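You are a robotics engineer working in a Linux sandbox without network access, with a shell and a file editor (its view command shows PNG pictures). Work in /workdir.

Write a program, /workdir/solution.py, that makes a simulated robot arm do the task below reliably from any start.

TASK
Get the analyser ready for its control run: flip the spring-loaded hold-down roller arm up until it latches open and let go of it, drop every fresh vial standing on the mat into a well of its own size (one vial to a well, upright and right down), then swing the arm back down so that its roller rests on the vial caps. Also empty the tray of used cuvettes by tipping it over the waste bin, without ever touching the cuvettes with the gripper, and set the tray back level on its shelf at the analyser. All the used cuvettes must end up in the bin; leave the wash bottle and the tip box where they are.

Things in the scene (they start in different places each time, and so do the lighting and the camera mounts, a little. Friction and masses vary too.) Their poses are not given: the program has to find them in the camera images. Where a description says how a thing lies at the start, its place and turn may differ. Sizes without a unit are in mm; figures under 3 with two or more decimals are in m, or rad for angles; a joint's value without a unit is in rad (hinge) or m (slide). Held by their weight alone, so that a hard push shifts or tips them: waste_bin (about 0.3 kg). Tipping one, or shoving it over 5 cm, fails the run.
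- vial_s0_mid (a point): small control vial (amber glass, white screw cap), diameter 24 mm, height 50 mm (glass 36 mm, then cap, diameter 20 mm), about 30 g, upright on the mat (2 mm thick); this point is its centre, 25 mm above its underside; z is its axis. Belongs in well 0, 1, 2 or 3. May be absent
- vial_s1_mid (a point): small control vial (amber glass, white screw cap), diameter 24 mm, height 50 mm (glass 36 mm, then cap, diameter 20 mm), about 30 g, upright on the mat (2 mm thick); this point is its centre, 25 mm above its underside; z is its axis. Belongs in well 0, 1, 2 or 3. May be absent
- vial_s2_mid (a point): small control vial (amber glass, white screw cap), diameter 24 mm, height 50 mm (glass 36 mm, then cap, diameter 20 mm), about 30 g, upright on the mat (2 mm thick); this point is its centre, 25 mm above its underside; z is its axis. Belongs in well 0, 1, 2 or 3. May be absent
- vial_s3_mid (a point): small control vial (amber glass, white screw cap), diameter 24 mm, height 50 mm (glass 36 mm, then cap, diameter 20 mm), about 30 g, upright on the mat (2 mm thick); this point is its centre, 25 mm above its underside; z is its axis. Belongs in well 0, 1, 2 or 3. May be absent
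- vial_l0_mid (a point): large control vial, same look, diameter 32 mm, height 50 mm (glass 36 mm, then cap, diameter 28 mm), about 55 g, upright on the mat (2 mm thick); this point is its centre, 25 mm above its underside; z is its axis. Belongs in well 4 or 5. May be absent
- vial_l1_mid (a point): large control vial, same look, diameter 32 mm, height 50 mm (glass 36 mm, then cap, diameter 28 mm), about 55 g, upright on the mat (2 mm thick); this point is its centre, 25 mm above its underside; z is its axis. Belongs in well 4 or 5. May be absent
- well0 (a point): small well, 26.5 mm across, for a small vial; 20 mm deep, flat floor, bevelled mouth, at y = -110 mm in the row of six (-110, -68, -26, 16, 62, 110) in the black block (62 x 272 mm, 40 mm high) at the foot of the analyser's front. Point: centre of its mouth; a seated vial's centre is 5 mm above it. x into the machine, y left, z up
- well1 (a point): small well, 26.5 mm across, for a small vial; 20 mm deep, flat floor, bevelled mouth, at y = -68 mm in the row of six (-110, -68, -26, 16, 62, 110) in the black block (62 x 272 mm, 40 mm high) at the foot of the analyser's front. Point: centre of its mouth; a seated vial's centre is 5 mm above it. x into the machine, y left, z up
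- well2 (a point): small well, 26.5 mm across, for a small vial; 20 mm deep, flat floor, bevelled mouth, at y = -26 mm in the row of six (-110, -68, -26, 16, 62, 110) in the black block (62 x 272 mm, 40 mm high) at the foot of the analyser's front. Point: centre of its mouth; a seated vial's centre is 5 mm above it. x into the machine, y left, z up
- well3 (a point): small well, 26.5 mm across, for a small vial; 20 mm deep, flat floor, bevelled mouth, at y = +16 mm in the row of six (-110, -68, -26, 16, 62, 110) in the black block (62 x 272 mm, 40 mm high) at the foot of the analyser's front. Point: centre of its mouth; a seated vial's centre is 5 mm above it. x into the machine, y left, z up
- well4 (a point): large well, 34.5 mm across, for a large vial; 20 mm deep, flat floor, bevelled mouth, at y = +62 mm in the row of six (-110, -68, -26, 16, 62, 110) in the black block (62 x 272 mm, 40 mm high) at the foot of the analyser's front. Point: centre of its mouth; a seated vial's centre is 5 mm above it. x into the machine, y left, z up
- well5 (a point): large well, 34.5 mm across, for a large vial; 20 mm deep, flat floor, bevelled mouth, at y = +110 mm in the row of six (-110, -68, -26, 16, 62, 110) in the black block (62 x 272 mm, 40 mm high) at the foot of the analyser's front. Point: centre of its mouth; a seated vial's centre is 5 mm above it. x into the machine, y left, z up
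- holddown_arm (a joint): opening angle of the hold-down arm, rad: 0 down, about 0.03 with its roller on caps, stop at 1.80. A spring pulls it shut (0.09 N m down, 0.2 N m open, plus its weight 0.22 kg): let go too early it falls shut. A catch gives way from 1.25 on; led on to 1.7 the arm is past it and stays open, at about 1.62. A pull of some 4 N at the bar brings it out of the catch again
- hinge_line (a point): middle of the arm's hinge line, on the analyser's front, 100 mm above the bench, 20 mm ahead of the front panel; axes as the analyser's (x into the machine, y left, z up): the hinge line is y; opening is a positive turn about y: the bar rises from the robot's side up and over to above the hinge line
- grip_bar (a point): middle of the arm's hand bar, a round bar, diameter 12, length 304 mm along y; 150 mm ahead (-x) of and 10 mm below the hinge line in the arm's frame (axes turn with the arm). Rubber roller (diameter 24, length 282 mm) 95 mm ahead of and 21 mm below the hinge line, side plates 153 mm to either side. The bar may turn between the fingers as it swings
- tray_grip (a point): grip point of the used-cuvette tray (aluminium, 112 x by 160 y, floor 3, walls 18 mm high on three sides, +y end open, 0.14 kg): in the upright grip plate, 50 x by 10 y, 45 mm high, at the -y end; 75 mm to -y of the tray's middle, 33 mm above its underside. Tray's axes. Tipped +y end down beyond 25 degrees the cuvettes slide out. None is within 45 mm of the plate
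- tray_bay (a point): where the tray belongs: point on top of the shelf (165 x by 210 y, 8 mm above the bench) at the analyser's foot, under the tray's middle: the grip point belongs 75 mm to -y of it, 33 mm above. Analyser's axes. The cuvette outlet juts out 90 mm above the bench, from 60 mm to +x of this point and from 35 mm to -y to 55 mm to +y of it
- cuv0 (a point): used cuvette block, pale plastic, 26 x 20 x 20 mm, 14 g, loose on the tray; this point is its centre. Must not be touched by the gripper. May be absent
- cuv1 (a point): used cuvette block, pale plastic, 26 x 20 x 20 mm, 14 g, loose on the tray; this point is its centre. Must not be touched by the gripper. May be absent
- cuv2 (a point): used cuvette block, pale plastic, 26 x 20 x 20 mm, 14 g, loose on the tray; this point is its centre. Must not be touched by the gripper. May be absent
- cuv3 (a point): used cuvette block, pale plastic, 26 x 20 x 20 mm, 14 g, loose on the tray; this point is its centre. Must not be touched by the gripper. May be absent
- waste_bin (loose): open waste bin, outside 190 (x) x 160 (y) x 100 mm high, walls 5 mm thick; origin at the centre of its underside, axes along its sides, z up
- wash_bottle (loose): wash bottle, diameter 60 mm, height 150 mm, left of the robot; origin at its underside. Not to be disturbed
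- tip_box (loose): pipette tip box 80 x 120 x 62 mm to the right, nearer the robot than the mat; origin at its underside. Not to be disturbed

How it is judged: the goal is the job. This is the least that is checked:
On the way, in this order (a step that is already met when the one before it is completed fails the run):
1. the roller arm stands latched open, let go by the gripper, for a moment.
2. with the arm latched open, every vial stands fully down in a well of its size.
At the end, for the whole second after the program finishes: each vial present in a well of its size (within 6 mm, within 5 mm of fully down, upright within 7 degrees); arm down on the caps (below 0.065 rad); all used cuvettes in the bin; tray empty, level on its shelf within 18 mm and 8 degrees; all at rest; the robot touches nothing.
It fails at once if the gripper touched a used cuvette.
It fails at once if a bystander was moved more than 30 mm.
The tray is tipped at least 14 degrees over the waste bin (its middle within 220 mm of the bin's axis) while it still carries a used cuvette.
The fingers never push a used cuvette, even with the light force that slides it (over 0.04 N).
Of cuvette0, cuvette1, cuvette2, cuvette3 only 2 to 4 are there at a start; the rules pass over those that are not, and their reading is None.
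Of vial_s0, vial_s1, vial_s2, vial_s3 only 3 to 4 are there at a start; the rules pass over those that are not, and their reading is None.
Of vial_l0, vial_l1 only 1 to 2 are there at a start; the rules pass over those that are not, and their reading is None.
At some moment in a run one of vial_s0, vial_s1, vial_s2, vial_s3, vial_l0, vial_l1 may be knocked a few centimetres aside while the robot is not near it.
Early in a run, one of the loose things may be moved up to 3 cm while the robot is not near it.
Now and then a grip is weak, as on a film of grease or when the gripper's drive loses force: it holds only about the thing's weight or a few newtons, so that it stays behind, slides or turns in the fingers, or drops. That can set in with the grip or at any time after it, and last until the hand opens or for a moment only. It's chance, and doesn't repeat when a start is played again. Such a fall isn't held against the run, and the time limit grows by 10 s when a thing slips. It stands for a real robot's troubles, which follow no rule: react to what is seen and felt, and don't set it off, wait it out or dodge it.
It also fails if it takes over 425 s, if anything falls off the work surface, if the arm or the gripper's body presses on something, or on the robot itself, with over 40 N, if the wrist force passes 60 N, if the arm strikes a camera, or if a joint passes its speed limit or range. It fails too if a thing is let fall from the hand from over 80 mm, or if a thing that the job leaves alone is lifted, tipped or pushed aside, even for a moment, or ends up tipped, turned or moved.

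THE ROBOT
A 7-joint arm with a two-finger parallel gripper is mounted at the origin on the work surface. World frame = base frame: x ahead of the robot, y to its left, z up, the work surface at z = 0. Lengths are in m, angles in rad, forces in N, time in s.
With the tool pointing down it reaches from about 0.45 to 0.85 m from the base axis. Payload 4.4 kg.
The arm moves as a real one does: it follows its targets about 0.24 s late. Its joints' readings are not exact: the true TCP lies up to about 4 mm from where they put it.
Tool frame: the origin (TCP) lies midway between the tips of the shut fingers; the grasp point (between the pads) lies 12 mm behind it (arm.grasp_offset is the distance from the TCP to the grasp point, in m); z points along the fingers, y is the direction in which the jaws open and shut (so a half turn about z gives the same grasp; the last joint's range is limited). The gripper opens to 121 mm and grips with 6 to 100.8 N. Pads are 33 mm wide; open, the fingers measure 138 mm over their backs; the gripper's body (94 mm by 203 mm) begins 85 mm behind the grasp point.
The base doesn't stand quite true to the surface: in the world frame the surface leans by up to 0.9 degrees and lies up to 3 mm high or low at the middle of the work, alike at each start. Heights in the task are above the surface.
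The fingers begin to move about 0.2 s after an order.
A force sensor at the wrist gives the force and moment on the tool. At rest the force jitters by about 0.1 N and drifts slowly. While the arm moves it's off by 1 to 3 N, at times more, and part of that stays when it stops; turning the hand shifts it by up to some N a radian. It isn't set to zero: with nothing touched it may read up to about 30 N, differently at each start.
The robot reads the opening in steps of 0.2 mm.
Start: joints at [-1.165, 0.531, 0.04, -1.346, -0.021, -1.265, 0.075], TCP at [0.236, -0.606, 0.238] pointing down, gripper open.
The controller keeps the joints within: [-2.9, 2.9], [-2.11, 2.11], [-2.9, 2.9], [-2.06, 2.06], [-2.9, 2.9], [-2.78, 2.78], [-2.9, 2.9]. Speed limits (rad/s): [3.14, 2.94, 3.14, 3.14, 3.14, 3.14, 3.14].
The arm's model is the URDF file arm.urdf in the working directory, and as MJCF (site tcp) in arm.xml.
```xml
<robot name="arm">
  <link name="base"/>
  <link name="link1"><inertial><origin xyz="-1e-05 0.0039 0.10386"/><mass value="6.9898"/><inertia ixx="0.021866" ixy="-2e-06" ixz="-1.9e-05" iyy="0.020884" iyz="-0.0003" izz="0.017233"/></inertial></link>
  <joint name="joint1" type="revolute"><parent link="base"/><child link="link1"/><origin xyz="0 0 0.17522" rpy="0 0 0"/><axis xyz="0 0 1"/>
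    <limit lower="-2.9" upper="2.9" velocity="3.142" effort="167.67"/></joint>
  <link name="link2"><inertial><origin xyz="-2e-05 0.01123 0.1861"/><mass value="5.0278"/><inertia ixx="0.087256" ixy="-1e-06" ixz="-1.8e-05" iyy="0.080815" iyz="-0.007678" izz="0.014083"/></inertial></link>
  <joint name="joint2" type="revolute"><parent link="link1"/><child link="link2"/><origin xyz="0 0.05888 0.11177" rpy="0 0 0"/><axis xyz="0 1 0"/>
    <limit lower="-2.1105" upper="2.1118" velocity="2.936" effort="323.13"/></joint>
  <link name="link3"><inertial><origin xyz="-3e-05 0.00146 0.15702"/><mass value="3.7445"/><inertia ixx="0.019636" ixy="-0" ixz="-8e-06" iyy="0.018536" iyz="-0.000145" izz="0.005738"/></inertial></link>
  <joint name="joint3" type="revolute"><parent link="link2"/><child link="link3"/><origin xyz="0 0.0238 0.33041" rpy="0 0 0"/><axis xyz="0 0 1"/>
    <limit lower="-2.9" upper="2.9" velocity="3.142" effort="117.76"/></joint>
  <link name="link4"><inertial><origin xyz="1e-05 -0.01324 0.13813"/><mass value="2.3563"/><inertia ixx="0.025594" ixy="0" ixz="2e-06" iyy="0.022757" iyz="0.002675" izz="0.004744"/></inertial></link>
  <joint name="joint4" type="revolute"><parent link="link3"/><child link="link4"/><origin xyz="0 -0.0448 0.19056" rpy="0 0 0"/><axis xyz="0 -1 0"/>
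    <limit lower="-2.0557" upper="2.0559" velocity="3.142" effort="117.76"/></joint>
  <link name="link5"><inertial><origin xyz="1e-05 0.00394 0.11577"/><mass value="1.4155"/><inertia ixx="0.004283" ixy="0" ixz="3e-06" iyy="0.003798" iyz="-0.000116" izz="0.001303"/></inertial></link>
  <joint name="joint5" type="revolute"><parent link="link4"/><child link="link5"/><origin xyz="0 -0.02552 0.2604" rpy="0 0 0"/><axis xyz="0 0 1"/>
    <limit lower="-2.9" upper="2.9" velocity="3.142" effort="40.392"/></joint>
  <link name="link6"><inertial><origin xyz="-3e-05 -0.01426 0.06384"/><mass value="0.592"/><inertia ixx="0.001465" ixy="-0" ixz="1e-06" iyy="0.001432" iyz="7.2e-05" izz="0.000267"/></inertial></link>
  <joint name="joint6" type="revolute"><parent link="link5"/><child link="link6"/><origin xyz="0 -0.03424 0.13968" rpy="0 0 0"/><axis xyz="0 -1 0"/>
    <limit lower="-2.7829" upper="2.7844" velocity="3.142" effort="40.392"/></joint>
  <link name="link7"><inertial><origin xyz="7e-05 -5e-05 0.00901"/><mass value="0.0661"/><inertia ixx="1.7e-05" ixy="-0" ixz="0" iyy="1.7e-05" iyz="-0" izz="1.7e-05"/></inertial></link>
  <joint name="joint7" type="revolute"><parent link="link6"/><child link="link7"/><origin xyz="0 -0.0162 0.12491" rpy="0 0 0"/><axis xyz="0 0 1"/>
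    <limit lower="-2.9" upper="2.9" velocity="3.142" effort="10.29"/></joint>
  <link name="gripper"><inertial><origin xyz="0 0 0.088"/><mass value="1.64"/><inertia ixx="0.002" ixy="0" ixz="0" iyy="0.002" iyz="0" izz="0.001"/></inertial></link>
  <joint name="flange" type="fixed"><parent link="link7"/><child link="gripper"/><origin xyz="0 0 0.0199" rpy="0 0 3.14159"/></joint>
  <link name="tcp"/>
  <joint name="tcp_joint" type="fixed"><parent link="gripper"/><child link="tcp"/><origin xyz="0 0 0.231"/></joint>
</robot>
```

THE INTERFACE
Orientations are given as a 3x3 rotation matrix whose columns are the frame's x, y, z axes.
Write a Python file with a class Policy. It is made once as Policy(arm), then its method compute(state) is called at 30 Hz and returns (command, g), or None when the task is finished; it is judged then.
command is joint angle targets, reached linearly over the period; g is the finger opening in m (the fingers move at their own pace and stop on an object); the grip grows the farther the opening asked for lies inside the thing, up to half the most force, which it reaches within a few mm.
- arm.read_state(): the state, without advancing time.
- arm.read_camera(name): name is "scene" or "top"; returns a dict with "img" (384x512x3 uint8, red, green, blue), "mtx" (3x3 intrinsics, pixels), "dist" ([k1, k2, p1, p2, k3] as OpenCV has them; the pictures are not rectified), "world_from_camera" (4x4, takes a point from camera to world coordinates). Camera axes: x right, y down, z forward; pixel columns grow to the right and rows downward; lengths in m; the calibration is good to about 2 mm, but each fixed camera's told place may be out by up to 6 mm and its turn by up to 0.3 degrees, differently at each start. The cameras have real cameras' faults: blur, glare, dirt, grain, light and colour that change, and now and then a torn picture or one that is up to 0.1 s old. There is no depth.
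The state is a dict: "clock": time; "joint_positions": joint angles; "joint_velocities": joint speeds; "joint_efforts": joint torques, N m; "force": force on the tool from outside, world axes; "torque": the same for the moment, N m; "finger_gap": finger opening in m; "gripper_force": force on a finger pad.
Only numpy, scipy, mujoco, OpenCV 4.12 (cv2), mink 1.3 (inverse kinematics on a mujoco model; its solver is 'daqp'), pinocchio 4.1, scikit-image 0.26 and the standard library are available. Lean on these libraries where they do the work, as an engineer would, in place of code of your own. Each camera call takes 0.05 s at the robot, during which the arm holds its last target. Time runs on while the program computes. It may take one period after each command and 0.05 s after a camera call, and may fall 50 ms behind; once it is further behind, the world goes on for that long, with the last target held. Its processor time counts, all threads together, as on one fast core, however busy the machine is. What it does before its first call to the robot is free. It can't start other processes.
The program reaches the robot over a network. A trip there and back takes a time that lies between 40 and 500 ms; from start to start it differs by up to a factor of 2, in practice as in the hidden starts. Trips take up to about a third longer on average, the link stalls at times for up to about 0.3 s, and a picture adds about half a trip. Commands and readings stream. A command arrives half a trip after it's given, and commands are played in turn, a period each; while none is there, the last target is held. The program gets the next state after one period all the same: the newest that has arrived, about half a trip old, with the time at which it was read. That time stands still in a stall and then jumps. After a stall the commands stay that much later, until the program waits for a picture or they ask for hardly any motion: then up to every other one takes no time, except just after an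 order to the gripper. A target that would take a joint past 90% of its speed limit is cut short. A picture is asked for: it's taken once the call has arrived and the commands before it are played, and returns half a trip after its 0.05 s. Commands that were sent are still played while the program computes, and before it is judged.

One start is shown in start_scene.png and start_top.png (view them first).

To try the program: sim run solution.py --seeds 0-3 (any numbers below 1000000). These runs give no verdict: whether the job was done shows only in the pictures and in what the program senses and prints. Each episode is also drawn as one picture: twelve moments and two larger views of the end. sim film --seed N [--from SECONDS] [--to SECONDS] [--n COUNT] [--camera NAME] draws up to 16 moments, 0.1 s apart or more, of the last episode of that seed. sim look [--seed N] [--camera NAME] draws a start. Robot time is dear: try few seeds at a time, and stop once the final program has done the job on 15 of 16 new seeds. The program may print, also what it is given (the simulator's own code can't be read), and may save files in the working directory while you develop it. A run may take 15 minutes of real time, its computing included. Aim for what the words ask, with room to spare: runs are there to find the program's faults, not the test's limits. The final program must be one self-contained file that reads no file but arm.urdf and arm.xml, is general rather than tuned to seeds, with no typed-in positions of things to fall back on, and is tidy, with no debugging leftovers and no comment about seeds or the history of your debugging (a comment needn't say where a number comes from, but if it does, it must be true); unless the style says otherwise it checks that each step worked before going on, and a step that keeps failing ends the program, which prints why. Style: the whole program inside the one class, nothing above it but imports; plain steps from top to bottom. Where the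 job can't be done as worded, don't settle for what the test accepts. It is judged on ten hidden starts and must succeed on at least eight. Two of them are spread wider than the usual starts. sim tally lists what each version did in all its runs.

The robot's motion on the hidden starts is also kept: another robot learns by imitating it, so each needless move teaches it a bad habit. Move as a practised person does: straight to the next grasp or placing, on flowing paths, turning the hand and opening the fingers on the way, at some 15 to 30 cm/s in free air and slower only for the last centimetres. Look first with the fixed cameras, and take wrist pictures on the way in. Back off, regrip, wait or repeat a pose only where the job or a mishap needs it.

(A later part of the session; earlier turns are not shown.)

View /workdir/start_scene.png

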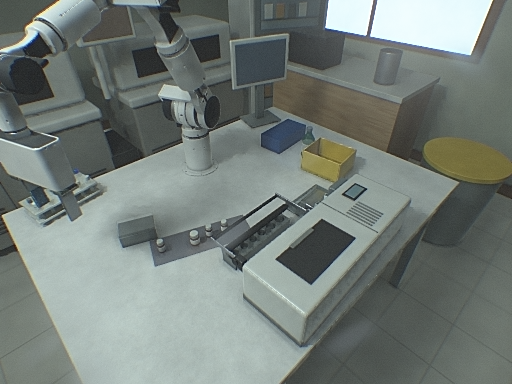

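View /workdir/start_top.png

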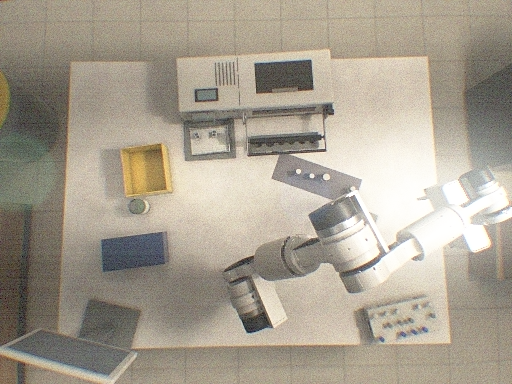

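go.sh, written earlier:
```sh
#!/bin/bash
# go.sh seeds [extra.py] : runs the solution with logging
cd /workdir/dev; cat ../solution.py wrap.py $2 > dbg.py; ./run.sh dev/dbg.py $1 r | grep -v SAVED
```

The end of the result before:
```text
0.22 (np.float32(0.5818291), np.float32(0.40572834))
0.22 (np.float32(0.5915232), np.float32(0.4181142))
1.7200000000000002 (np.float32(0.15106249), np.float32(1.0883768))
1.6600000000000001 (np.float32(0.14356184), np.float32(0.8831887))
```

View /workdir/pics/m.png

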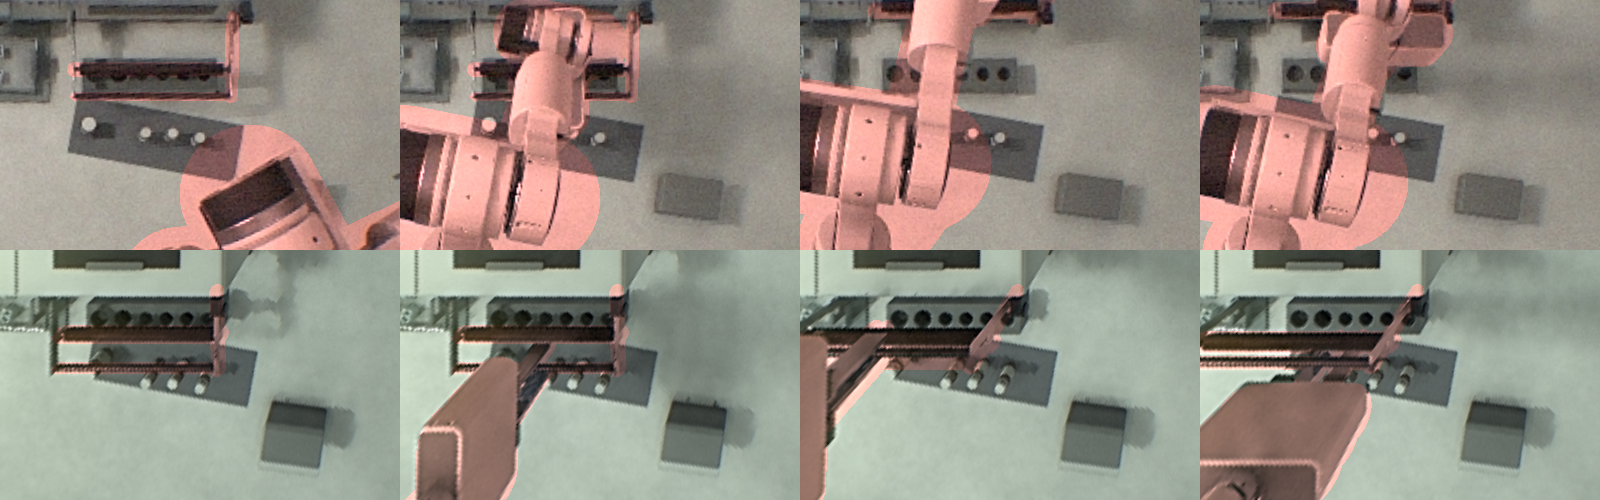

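```bash
cd /workdir/dev; python - <<'E'
s=open('../solution.py').read()
a=s.index("    def see_arm_angle"); b=s.index("    def note_vials")
s=s[:a]+'''    def see_arm_angle(self, view):
        """The opening angle, nearly shut or latched, at which a scene picture shows the bar as a dark line."""
        angles = np.r_[np.arange(-0.05, 0.25, 0.01), np.arange(1.5, 1.8, 0.02)]
        along = np.outer(np.linspace(-0.14, 0.14, 30), [0, 1, 0])
        light, scores = np.log(view["grey"] + 12), []
        for group in (angles[angles < 1], angles[angles > 1]):
            shown = along[self.visible(view, self.on_arm(self.BAR, group.mean()) + along, with_arm=False)]
            for angle in group:
                pixels, normals = self.edge_normals(view, self.on_arm(self.BAR, angle) + shown, np.array([0, 1, 0]))
                strips = self.sample(light, np.array([pixels + k * normals for k in (-3.2, -1.2, 0, 1.2, 3.2)]))
                scores.append(np.mean(np.minimum(strips[0], strips[4]) - strips[1:4].mean(0)))
        self.dbg = np.max(scores[:30]), np.max(scores[30:])
        return angles[np.argmax(scores)]

'''+s[b:]
s=s.replace("def visible(self, view, points, with_gripper=True):","def visible(self, view, points, with_gripper=True, with_arm=True):")
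s=s.replace("            side = np.array([0, 0.153, 0])","        if with_arm:\n            side = np.array([0, 0.153, 0])")
s=s.replace("self.visible(view, places, with_gripper=False)","self.visible(view, places, with_gripper=False, with_arm=False)")
s=s.replace("(links[3], links[4], 0.08),","(links[3] + 0.02 * across[4], links[4] + 0.06 * across[4], 0.06),").replace("(links[4] - 0.02 * across[4], links[4] + 0.12 * across[4], 0.075)","(links[4] + 0.0 * across[4], links[4] + 0.115 * across[4], 0.068)")
s=s.replace("if quality < 0.35 or not self.visible(view, middle[None])[0]:",'''if quality < 0.35 or (quality < 0.8 and not self.visible(view, middle[None])[0]):''')
s=s.replace('''            view = self.picture("top")
            self.arm_angle = view["arm_angle"] = self.LATCHED if self.see_arm_angle(view) > 1.3 else self.AT_REST
            if self.arm_angle == self.LATCHED:
                self.note_vials(view)
                return
''','''            view = self.picture("scene")
            if self.see_arm_angle(view) > 1.3:
                self.arm_angle = view["arm_angle"] = self.LATCHED
                self.note_vials(self.picture("top"))
                self.note_vials(view)
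                return
''').replace('''        self.note_vials(self.picture("scene"))
        top = self''','''        top = self''').replace('''            view = self.picture("top")
            self.arm_angle = self.see_arm_angle(view)''','''            self.arm_angle = self.see_arm_angle(self.picture("scene"))''')
s=s.replace('''        view["place"], view["axes"] = self.cameras[view["name"]]\n''','')
open('../solution.py','w').write(s)
E
cat > t4.py <<'E'
from off import *
P=policy(); p,v=start(P,2); p.find_analyser(v); L,pics=loadlog('e1_2'); ims=[]
for k in (0,2,10,14):
    f=pics[k]; p.arm.f={f['cam']:f}; p.arm.st=f['st']; w=p.picture(f['cam']);print(p.see_arm_angle(w),p.dbg)
for s in range(16):
    p,v=start(P,s); p.find_analyser(v); print(s,np.array([p.see_arm_angle(v[0]),*p.dbg]),end=' ')
E
python t4.py; ./go.sh 2
```

```text
6.938893903907228e-18 (np.float32(0.46166754), np.float32(0.29491055))
6.938893903907228e-18 (np.float32(0.60807383), np.float32(0.14036135))
1.7000000000000002 (np.float32(-0.02138834), np.float32(0.4763437))
1.62 (np.float32(0.19090614), np.float32(0.8991535))
0 [0.   0.64 0.39] 1 [0.   0.58 0.02] 2 [0.   0.46 0.29] 3 [0.   0.35 0.18] 4 [-0.01  1.14  0.61] 5 [0.   0.84 0.53] 6 [-0.01  1.11  0.65] 7 [0.   0.71 0.44] 8 [-0.01  1.51  0.65] 9 [0.   0.96 0.39] 10 [-0.01  0.6   0.39] 11 [0.   1.2  0.77] 12 [0.   0.51 0.3 ] 13 [0.   0.45 0.16] 14 [0.   0.59 0.41] 15 [0.   0.75 0.45] seed 2: ran (15.48 s, 0.26 s of it while the program computed)
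  peaks (forces smoothed over 0.04 s; joint_speed as a share of its limit): {'wrist_N': 3.55, 'joint_speed': 0.24}
  printed:
    0.7 top s(-225,-99) s(-216,-45) s(-214,9) L(-198,123)
    4.8 grip False gap 11.5 f 0.7 yaw -1.57
    7.6 grip False gap 11.5 f 0.6 yaw -1.57
    10.3 grip False gap 11.5 f 0.7 yaw -1.57
    13.1 grip False gap 11.5 f 0.6 yaw -1.57
    Stopped: the hold-down arm does not stay open
seed 2 drawn, picture: /workdir/pics/film_20_2.png
1 run
```

```bash
cd /workdir/dev; sed -i 's/squeeze=0.0005/squeeze=0.0009/; s/np.arange(1.5, 1.8, 0.02)\]/np.arange(1.58, 1.73, 0.02)]/; s/ON_CAPS, AT_REST = 0.100, 1.62, 0.03, -0.028/ON_CAPS = 0.100, 1.62, 0.03/; s/self.AT_REST/0/g' ../solution.py; ./go.sh 2
```

```text
seed 2: ran (61.25 s, 0.68 s of it while the program computed)
  peaks (forces smoothed over 0.04 s; joint_speed as a share of its limit): {'wrist_N': 39.37, 'joint_speed': 0.49}
  printed:
    0.7 top s(-225,-99) s(-216,-45) s(-214,9) L(-198,123)
    4.6 grip True gap 11.2 f 5.7 yaw -1.57
    5.0 sight [-0.44  2.88 -1.16] [0.78 1.12 0.85] 0.86
    7.1 release F [-8.61  3.2   1.44] defl [-52.47   1.    -8.1 ] gap 11.5 f 23.8
    8.0 angle 1.62
    8.4 top s(-225,-99) s(-216,-45) s(-214,9)? L(-198,123)?
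    8.4 scene s(-225,-99) s(-216,-45) s(-214,9) L(-198,123)? s(-193,119)
    12.7 grip False gap 30.8 f 50.4 yaw 0.00
    The fingers did not find the vial.
    12.7 release F [0. 0. 0.] defl [0.97 0.09 1.38] gap 30.8 f 50.4
    15.8 top s(-225,-99) s(-216,-44) s(-215,9) L(-198,121)
    18.4 grip True gap 31.6 f 8.9 yaw 0.00
    18.9 sight [-0.67  2.35 -0.9 ] [0.98 0.99 0.88] 1.0
    21.4 release F [ 5.23 -5.98 -3.94] defl [ 3.27 -2.27  2.06] gap 31.6 f 17.7
    22.1 sight [-0.65  2.36 -0.69] [1.05 1.01 0.95] 0.87
    22.1 scene s(-225,-99) s(-216,-44) s(-215,9)
    24.7 grip True gap 23.6 f 8.6 yaw 0.00
    27.3 release F [ 6.4  -5.56 -2.2 ] defl [ 4.88 -2.15  2.88] gap 23.6 f 18.2
    28.0 sight [-0.33  2.35 -0.62] [1.13 0.94 1.05] 0.79
    28.0 scene s(-225,-99) s(-216,-44)
    30.5 grip True gap 23.7 f 6.8 yaw 0.00
    33.1 release F [ 5.2  -5.44 -1.32] defl [ 3.38 -2.43  2.46] gap 23.6 f 17.1
    33.8 sight [ 0.08  2.3  -0.49] [1.2  0.91 1.13] 0.76
    33.8 scene s(-225,-99)
    36.5 grip True gap 23.6 f 9.2 yaw 0.00
    39.1 release F [ 2.72 -6.58 -2.16] defl [ 1.53 -3.29  2.13] gap 23.6 f 18.4
    39.8 sight [ 0.65  2.22 -0.36] [1.26 0.89 1.18] 0.82
    39.8 scene 
    43.2 grip True gap 11.7 f 6.0 yaw -1.57
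    45.4 release F [-2.49  1.08 -3.11] defl [ 2.42 -0.11 26.82] gap 11.2 f 6.7
    46.5 angle 0.03
    49.9 grip True gap 9.9 f 50.5 yaw -0.11
    56.5 release F [-3.51  1.54 -4.96] defl [-7.76  0.34 23.78] gap 9.9 f 50.4
    tray [-0.06  0.31 -0.08] 0 [0.2  0.16 0.14 0.1  0.09 0.07]
    Done.
seed 2 drawn, picture: /workdir/pics/film_21_2.png
1 run
```

View /workdir/pics/film_21_2.png

```bash
cd /workdir/dev; cat > pl.py <<'E'
from u import *; import sys
np.set_printoptions(linewidth=220,suppress=True,precision=1)
L,_=loadlog(sys.argv[1]); a,b,k=float(sys.argv[2]),float(sys.argv[3]),int(sys.argv[4]); L=[l for l in L if a<=l['clock']<=b]; f0=L[0]['force'];t0=L[0]['torque']
for l in L[::k]: print('%.2f'%l['clock'],l['tag'].split('/')[-1],l['hand'][[0,1,2,6]]*1e3,'p',l['p']*1e3,'gap %.1f gf %.1f'%(l['finger_gap']*1e3,l['gripper_force']),'F',l['force']-f0,'T',np.round(l['torque']-t0,2).tolist())
E
python pl.py r2 3.9 7.9 4; echo; python pl.py r2 24.3 28 3
```

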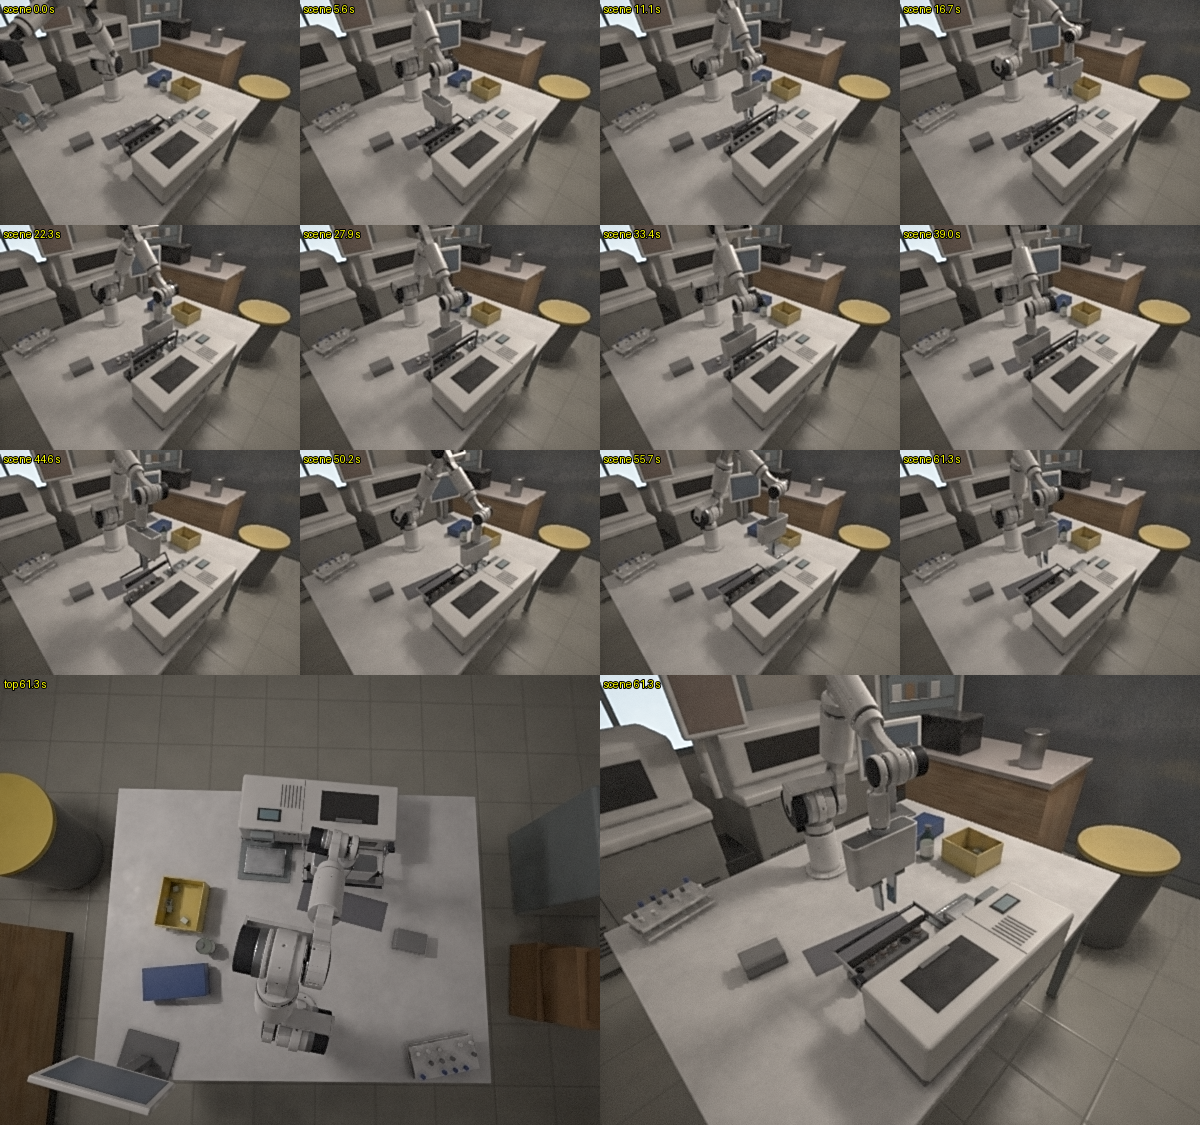

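```text
3.92 hold [-150.     0.    67.    11.1] p [-150.7   -1.    77.1] gap 46.0 gf 0.0 F [0. 0. 0.] T [0.0, 0.0, 0.0]
4.05 hold [-150.     0.    67.    11.1] p [-150.6   -0.7   70.5] gap 46.0 gf 0.0 F [ 0.7 -0.9 -0.5] T [-0.0, 0.01, -0.01]
4.17 hold [-150.     0.    67.    11.1] p [-150.2   -0.5   68.5] gap 45.7 gf 0.0 F [-0.4 -0.5  0.3] T [-0.01, 0.0, 0.0]
4.32 hold [-150.     0.    67.    11.1] p [-149.9   -0.3   67.8] gap 28.2 gf 0.0 F [-0.  -0.4  0.5] T [0.0, 0.01, -0.01]
4.42 hold [-150.     0.    67.    11.1] p [-149.9   -0.2   67.5] gap 14.3 gf 0.0 F [ 0.2 -0.6  0.5] T [0.01, 0.0, -0.0]
4.97 move [-150.4    2.8   65.9   11.1] p [-149.9    2.7   66. ] gap 11.2 gf 6.6 F [ 3.1 -1.   1.8] T [-0.15, -0.66, 0.16]
5.11 move [-150.3    1.7   69.4   11.1] p [-149.9    2.8   66. ] gap 11.2 gf 6.6 F [ 3.3 -1.2  1.8] T [-0.16, -0.72, 0.16]
5.23 move [-149.8    0.2   84.    11.1] p [-149.9    2.7   66. ] gap 11.2 gf 6.6 F [ 3.4 -1.   2. ] T [-0.17, -0.75, 0.16]
5.34 move [-147.7    0.   103.7   11.1] p [-149.9    2.7   66. ] gap 11.2 gf 6.6 F [ 3.4 -1.2  2.1] T [-0.18, -0.77, 0.16]
5.49 move [-143.2    0.   123.1   11.1] p [-150.     2.8   66.6] gap 11.2 gf 6.5 F [ 6.1 -1.3 -1.7] T [-0.23, -1.39, 0.15]
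5.64 move [-136.4    0.   141.8   11.1] p [-150.4    2.7   74.4] gap 11.2 gf 6.3 F [ 6.   3.2 -3.3] T [0.77, -1.32, 0.16]
5.78 move [-127.2    0.   159.5   11.1] p [-149.8    2.6   90.3] gap 11.2 gf 6.1 F [ 3.7  3.5 -2.8] T [0.97, -0.81, 0.14]
5.91 move [-115.9    0.   175.9   11.1] p [-147.3    2.2  107.1] gap 11.2 gf 6.4 F [ 3.4  3.5 -2.8] T [1.29, -0.68, 0.15]
6.04 move [-102.6    0.   190.8   11.1] p [-142.5    1.9  125.6] gap 11.2 gf 6.7 F [ 1.7  5.6 -2.9] T [1.28, -0.52, 0.14]
6.17 move [-87.5   0.  203.8  11.1] p [-135.2    1.6  143.7] gap 11.2 gf 7.8 F [ 1.9  4.4 -3.6] T [1.08, -0.39, 0.18]
6.31 move [-70.7   0.  214.6  11.1] p [-125.6    1.4  160.6] gap 11.2 gf 8.2 F [ 2.1  3.8 -4.4] T [0.94, -0.43, 0.2]
6.44 move [-52.6   0.  222.9  11.1] p [-114.5    1.2  175.5] gap 11.2 gf 9.1 F [ 5.5  3.2 -7.6] T [0.8, -1.11, 0.2]
6.58 move [-33.5   0.  228.6  11.1] p [-100.3    1.   190.3] gap 11.4 gf 11.0 F [  6.9   0.7 -11.7] T [0.49, -1.34, 0.18]
6.67 move [-13.8   0.  231.8  11.1] p [-90.3   1.  198.7] gap 11.4 gf 12.8 F [  5.5   0.5 -13.5] T [0.39, -1.25, 0.19]
6.83 move [  3.7   0.  232.6  11.1] p [-72.    1.  210.9] gap 11.4 gf 16.9 F [  3.6   0.5 -11.1] T [0.33, -0.5, 0.23]
6.94 move [ 10.6   0.  232.4  11.1] p [-58.5   0.9 217.8] gap 11.5 gf 20.0 F [ 0.1  1.1 -6.4] T [0.4, 0.27, 0.27]
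7.11 hold [ 10.9   0.  232.4  46. ] p [-36.8   1.  225.8] gap 11.7 gf 24.5 F [-6.1  3.   3.5] T [0.82, 1.62, 0.36]
7.20 hold [ 10.9   0.  232.4  46. ] p [-22.4   0.9 228.6] gap 11.7 gf 23.2 F [-2.3  1.9  0.5] T [0.73, 0.85, 0.35]
7.38 hold [ 10.9   0.  232.4  46. ] p [ -1.2   0.7 229.5] gap 11.5 gf 18.4 F [-1.2  0.8 -3.3] T [0.37, 0.46, 0.24]
7.51 hold [ 10.9   0.  232.4  46. ] p [  4.5   0.7 229.5] gap 11.5 gf 19.6 F [ -1.8   0.5 -10.6] T [0.31, 0.68, 0.25]

24.30 hold [-214.7    9.3   26.    23.1] p [-214.     9.9   33.5] gap 35.0 gf 0.0 F [0. 0. 0.] T [0.0, 0.0, 0.0]
24.41 hold [-214.7    9.3   26.    23.1] p [-214.     9.6   29.3] gap 35.0 gf 0.0 F [-0.1 -0.1  0.3] T [-0.0, 0.02, -0.01]
24.51 hold [-214.7    9.3   26.    23.1] p [-213.9    9.4   27.7] gap 35.0 gf 0.0 F [ 0.  -0.1  0.5] T [-0.01, -0.0, -0.01]
24.58 hold [-214.7    9.3   26.    23.1] p [-213.7    9.3   27.2] gap 28.3 gf 0.0 F [ 0.2 -0.3  0.7] T [-0.04, -0.0, -0.02]
24.73 move [-214.7    9.3   26.4   23.1] p [-213.6    9.1   26.9] gap 23.6 gf 12.8 F [0.  0.6 5.9] T [0.17, 0.03, 0.0]
24.82 move [-214.7    9.3   31.3   23.1] p [-213.6    9.1   26.9] gap 23.4 gf 14.6 F [-0.1  1.   7.4] T [0.21, 0.04, -0.01]
24.93 move [-214.7    9.3   44.4   23.1] p [-213.6    9.1   26.9] gap 23.4 gf 14.7 F [-0.2  1.1  8.1] T [0.23, 0.07, -0.0]
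25.02 move [-214.7    9.3   62.    23.1] p [-213.5    9.1   26.9] gap 23.4 gf 14.7 F [-0.2  1.   8.1] T [0.23, 0.06, 0.01]
25.06 move [-214.1    9.3   79.6   23.1] p [-213.5    9.1   26.9] gap 23.4 gf 14.7 F [-0.1  1.   8.2] T [0.22, 0.07, -0.0]
25.23 move [-206.8    9.7   92.7   23.1] p [-213.8    8.8   28. ] gap 23.4 gf 14.7 F [ 0.1  0.1 -0.7] T [-0.02, -0.0, -0.0]
25.32 move [-187.2   10.8   97.6   23.1] p [-214.2    9.1   32.9] gap 23.4 gf 14.7 F [-0.6 -0.  -0.9] T [0.0, 0.04, -0.01]
25.42 move [-160.8   12.3   98.    23.1] p [-213.5    9.5   39.9] gap 23.4 gf 14.7 F [ 0.4  0.4 -0.3] T [-0.0, -0.02, 0.0]
25.49 move [-133.9   13.8   98.    23.1] p [-214.4    9.6   46.1] gap 23.4 gf 14.7 F [-0.7 -0.4  0.2] T [-0.01, -0.01, -0.0]
25.62 move [-110.3   15.1   97.    23.1] p [-217.3   10.6   61.2] gap 23.4 gf 14.7 F [-0.8  0.8 -0.2] T [0.01, 0.07, -0.01]
25.70 move [-97.5  15.9  92.8  23.1] p [-216.2   10.9   73.2] gap 23.4 gf 14.7 F [-1.9  0.1  1.7] T [0.02, 0.14, -0.0]
25.82 move [-95.   16.   85.5  23.1] p [-205.1   10.8   87.1] gap 23.4 gf 14.7 F [-1.9  0.6  1.2] T [0.0, 0.17, -0.0]
25.89 move [-95.   16.   77.6  23.1] p [-192.3   11.1   92.6] gap 23.4 gf 14.7 F [-0.7 -0.3  0.3] T [-0.01, 0.13, -0.0]
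26.02 move [-95.   16.   70.3  23.1] p [-164.8   11.9   96.8] gap 23.4 gf 14.7 F [-0.8  0.2  0.9] T [-0.02, 0.04, -0.01]
26.11 move [-95.   16.   64.4  23.1] p [-143.1   12.6   97.3] gap 23.4 gf 14.7 F [ 0.2 -0.9  1.2] T [-0.02, -0.05, -0.02]
26.22 move [-95.   16.   59.3  23.1] p [-121.3   13.8   95.4] gap 23.4 gf 14.7 F [1.  0.7 0.6] T [-0.0, -0.12, -0.01]
26.32 move [-95.   16.   54.4  23.1] p [-109.    14.7   91. ] gap 23.4 gf 14.7 F [0.5 0.1 0.4] T [0.0, -0.09, -0.03]
26.37 move [-95.   16.   50.2  23.1] p [-105.6   15.    88.2] gap 23.4 gf 14.7 F [ 0.6  0.4 -0.2] T [-0.01, -0.06, -0.02]
26.37 move [-95.   16.   48.3  23.1] p [-105.6   15.    88.2] gap 23.4 gf 14.7 F [ 0.6  0.4 -0.2] T [-0.01, -0.06, -0.02]
26.62 move [-95.   16.   48.   23.1] p [-96.5  16.   71.7] gap 23.4 gf 14.7 F [0.7 0.3 0.7] T [-0.01, -0.03, -0.02]
26.73 hold [-95.   16.   48.   23.1] p [-95.3  16.4  65.9] gap 23.4 gf 14.7 F [-0.5  0.2 -0.1] T [0.02, -0.01, -0.0]
26.82 hold [-95.   16.   48.   23.1] p [-93.4  14.7  62.6] gap 23.6 gf 21.3 F [-1.7 -4.6 31.6] T [-0.94, 0.5, 0.0]
26.93 hold [-95.   16.   48.   23.1] p [-90.9  13.1  60.2] gap 23.7 gf 29.8 F [-1.8 -6.1 38.8] T [-1.2, 0.27, -0.03]
27.02 hold [-95.   16.   48.   23.1] p [-88.2  12.7  57. ] gap 23.7 gf 26.6 F [ 6.4 -4.8 24.8] T [-1.14, -1.59, -0.07]
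27.12 hold [-95.   16.   48.   23.1] p [-88.   13.4  53.9] gap 23.6 gf 17.2 F [ 8.3 -4.8 17.4] T [-1.5, -2.07, -0.03]
27.21 hold [-95.   16.   48.   23.1] p [-88.3  13.4  52.4] gap 23.6 gf 17.8 F [ 5.5 -6.2 -0.9] T [-1.53, -1.34, 0.01]
27.31 hold [-95.  16.  48.  30.] p [-90.5  13.9  50.5] gap 23.6 gf 18.1 F [ 6.8 -5.4  2.3] T [-1.4, -1.71, 0.02]
27.42 hold [-95.  16.  48.  30.] p [-90.6  14.   50. ] gap 23.6 gf 18.2 F [ 6.3 -5.3  2.6] T [-1.46, -1.72, 0.02]
27.52 hold [-95.  16.  48.  30.] p [-90.6  14.   49.9] gap 23.6 gf 18.2 F [ 6.6 -5.5  2.4] T [-1.48, -1.71, 0.01]
```

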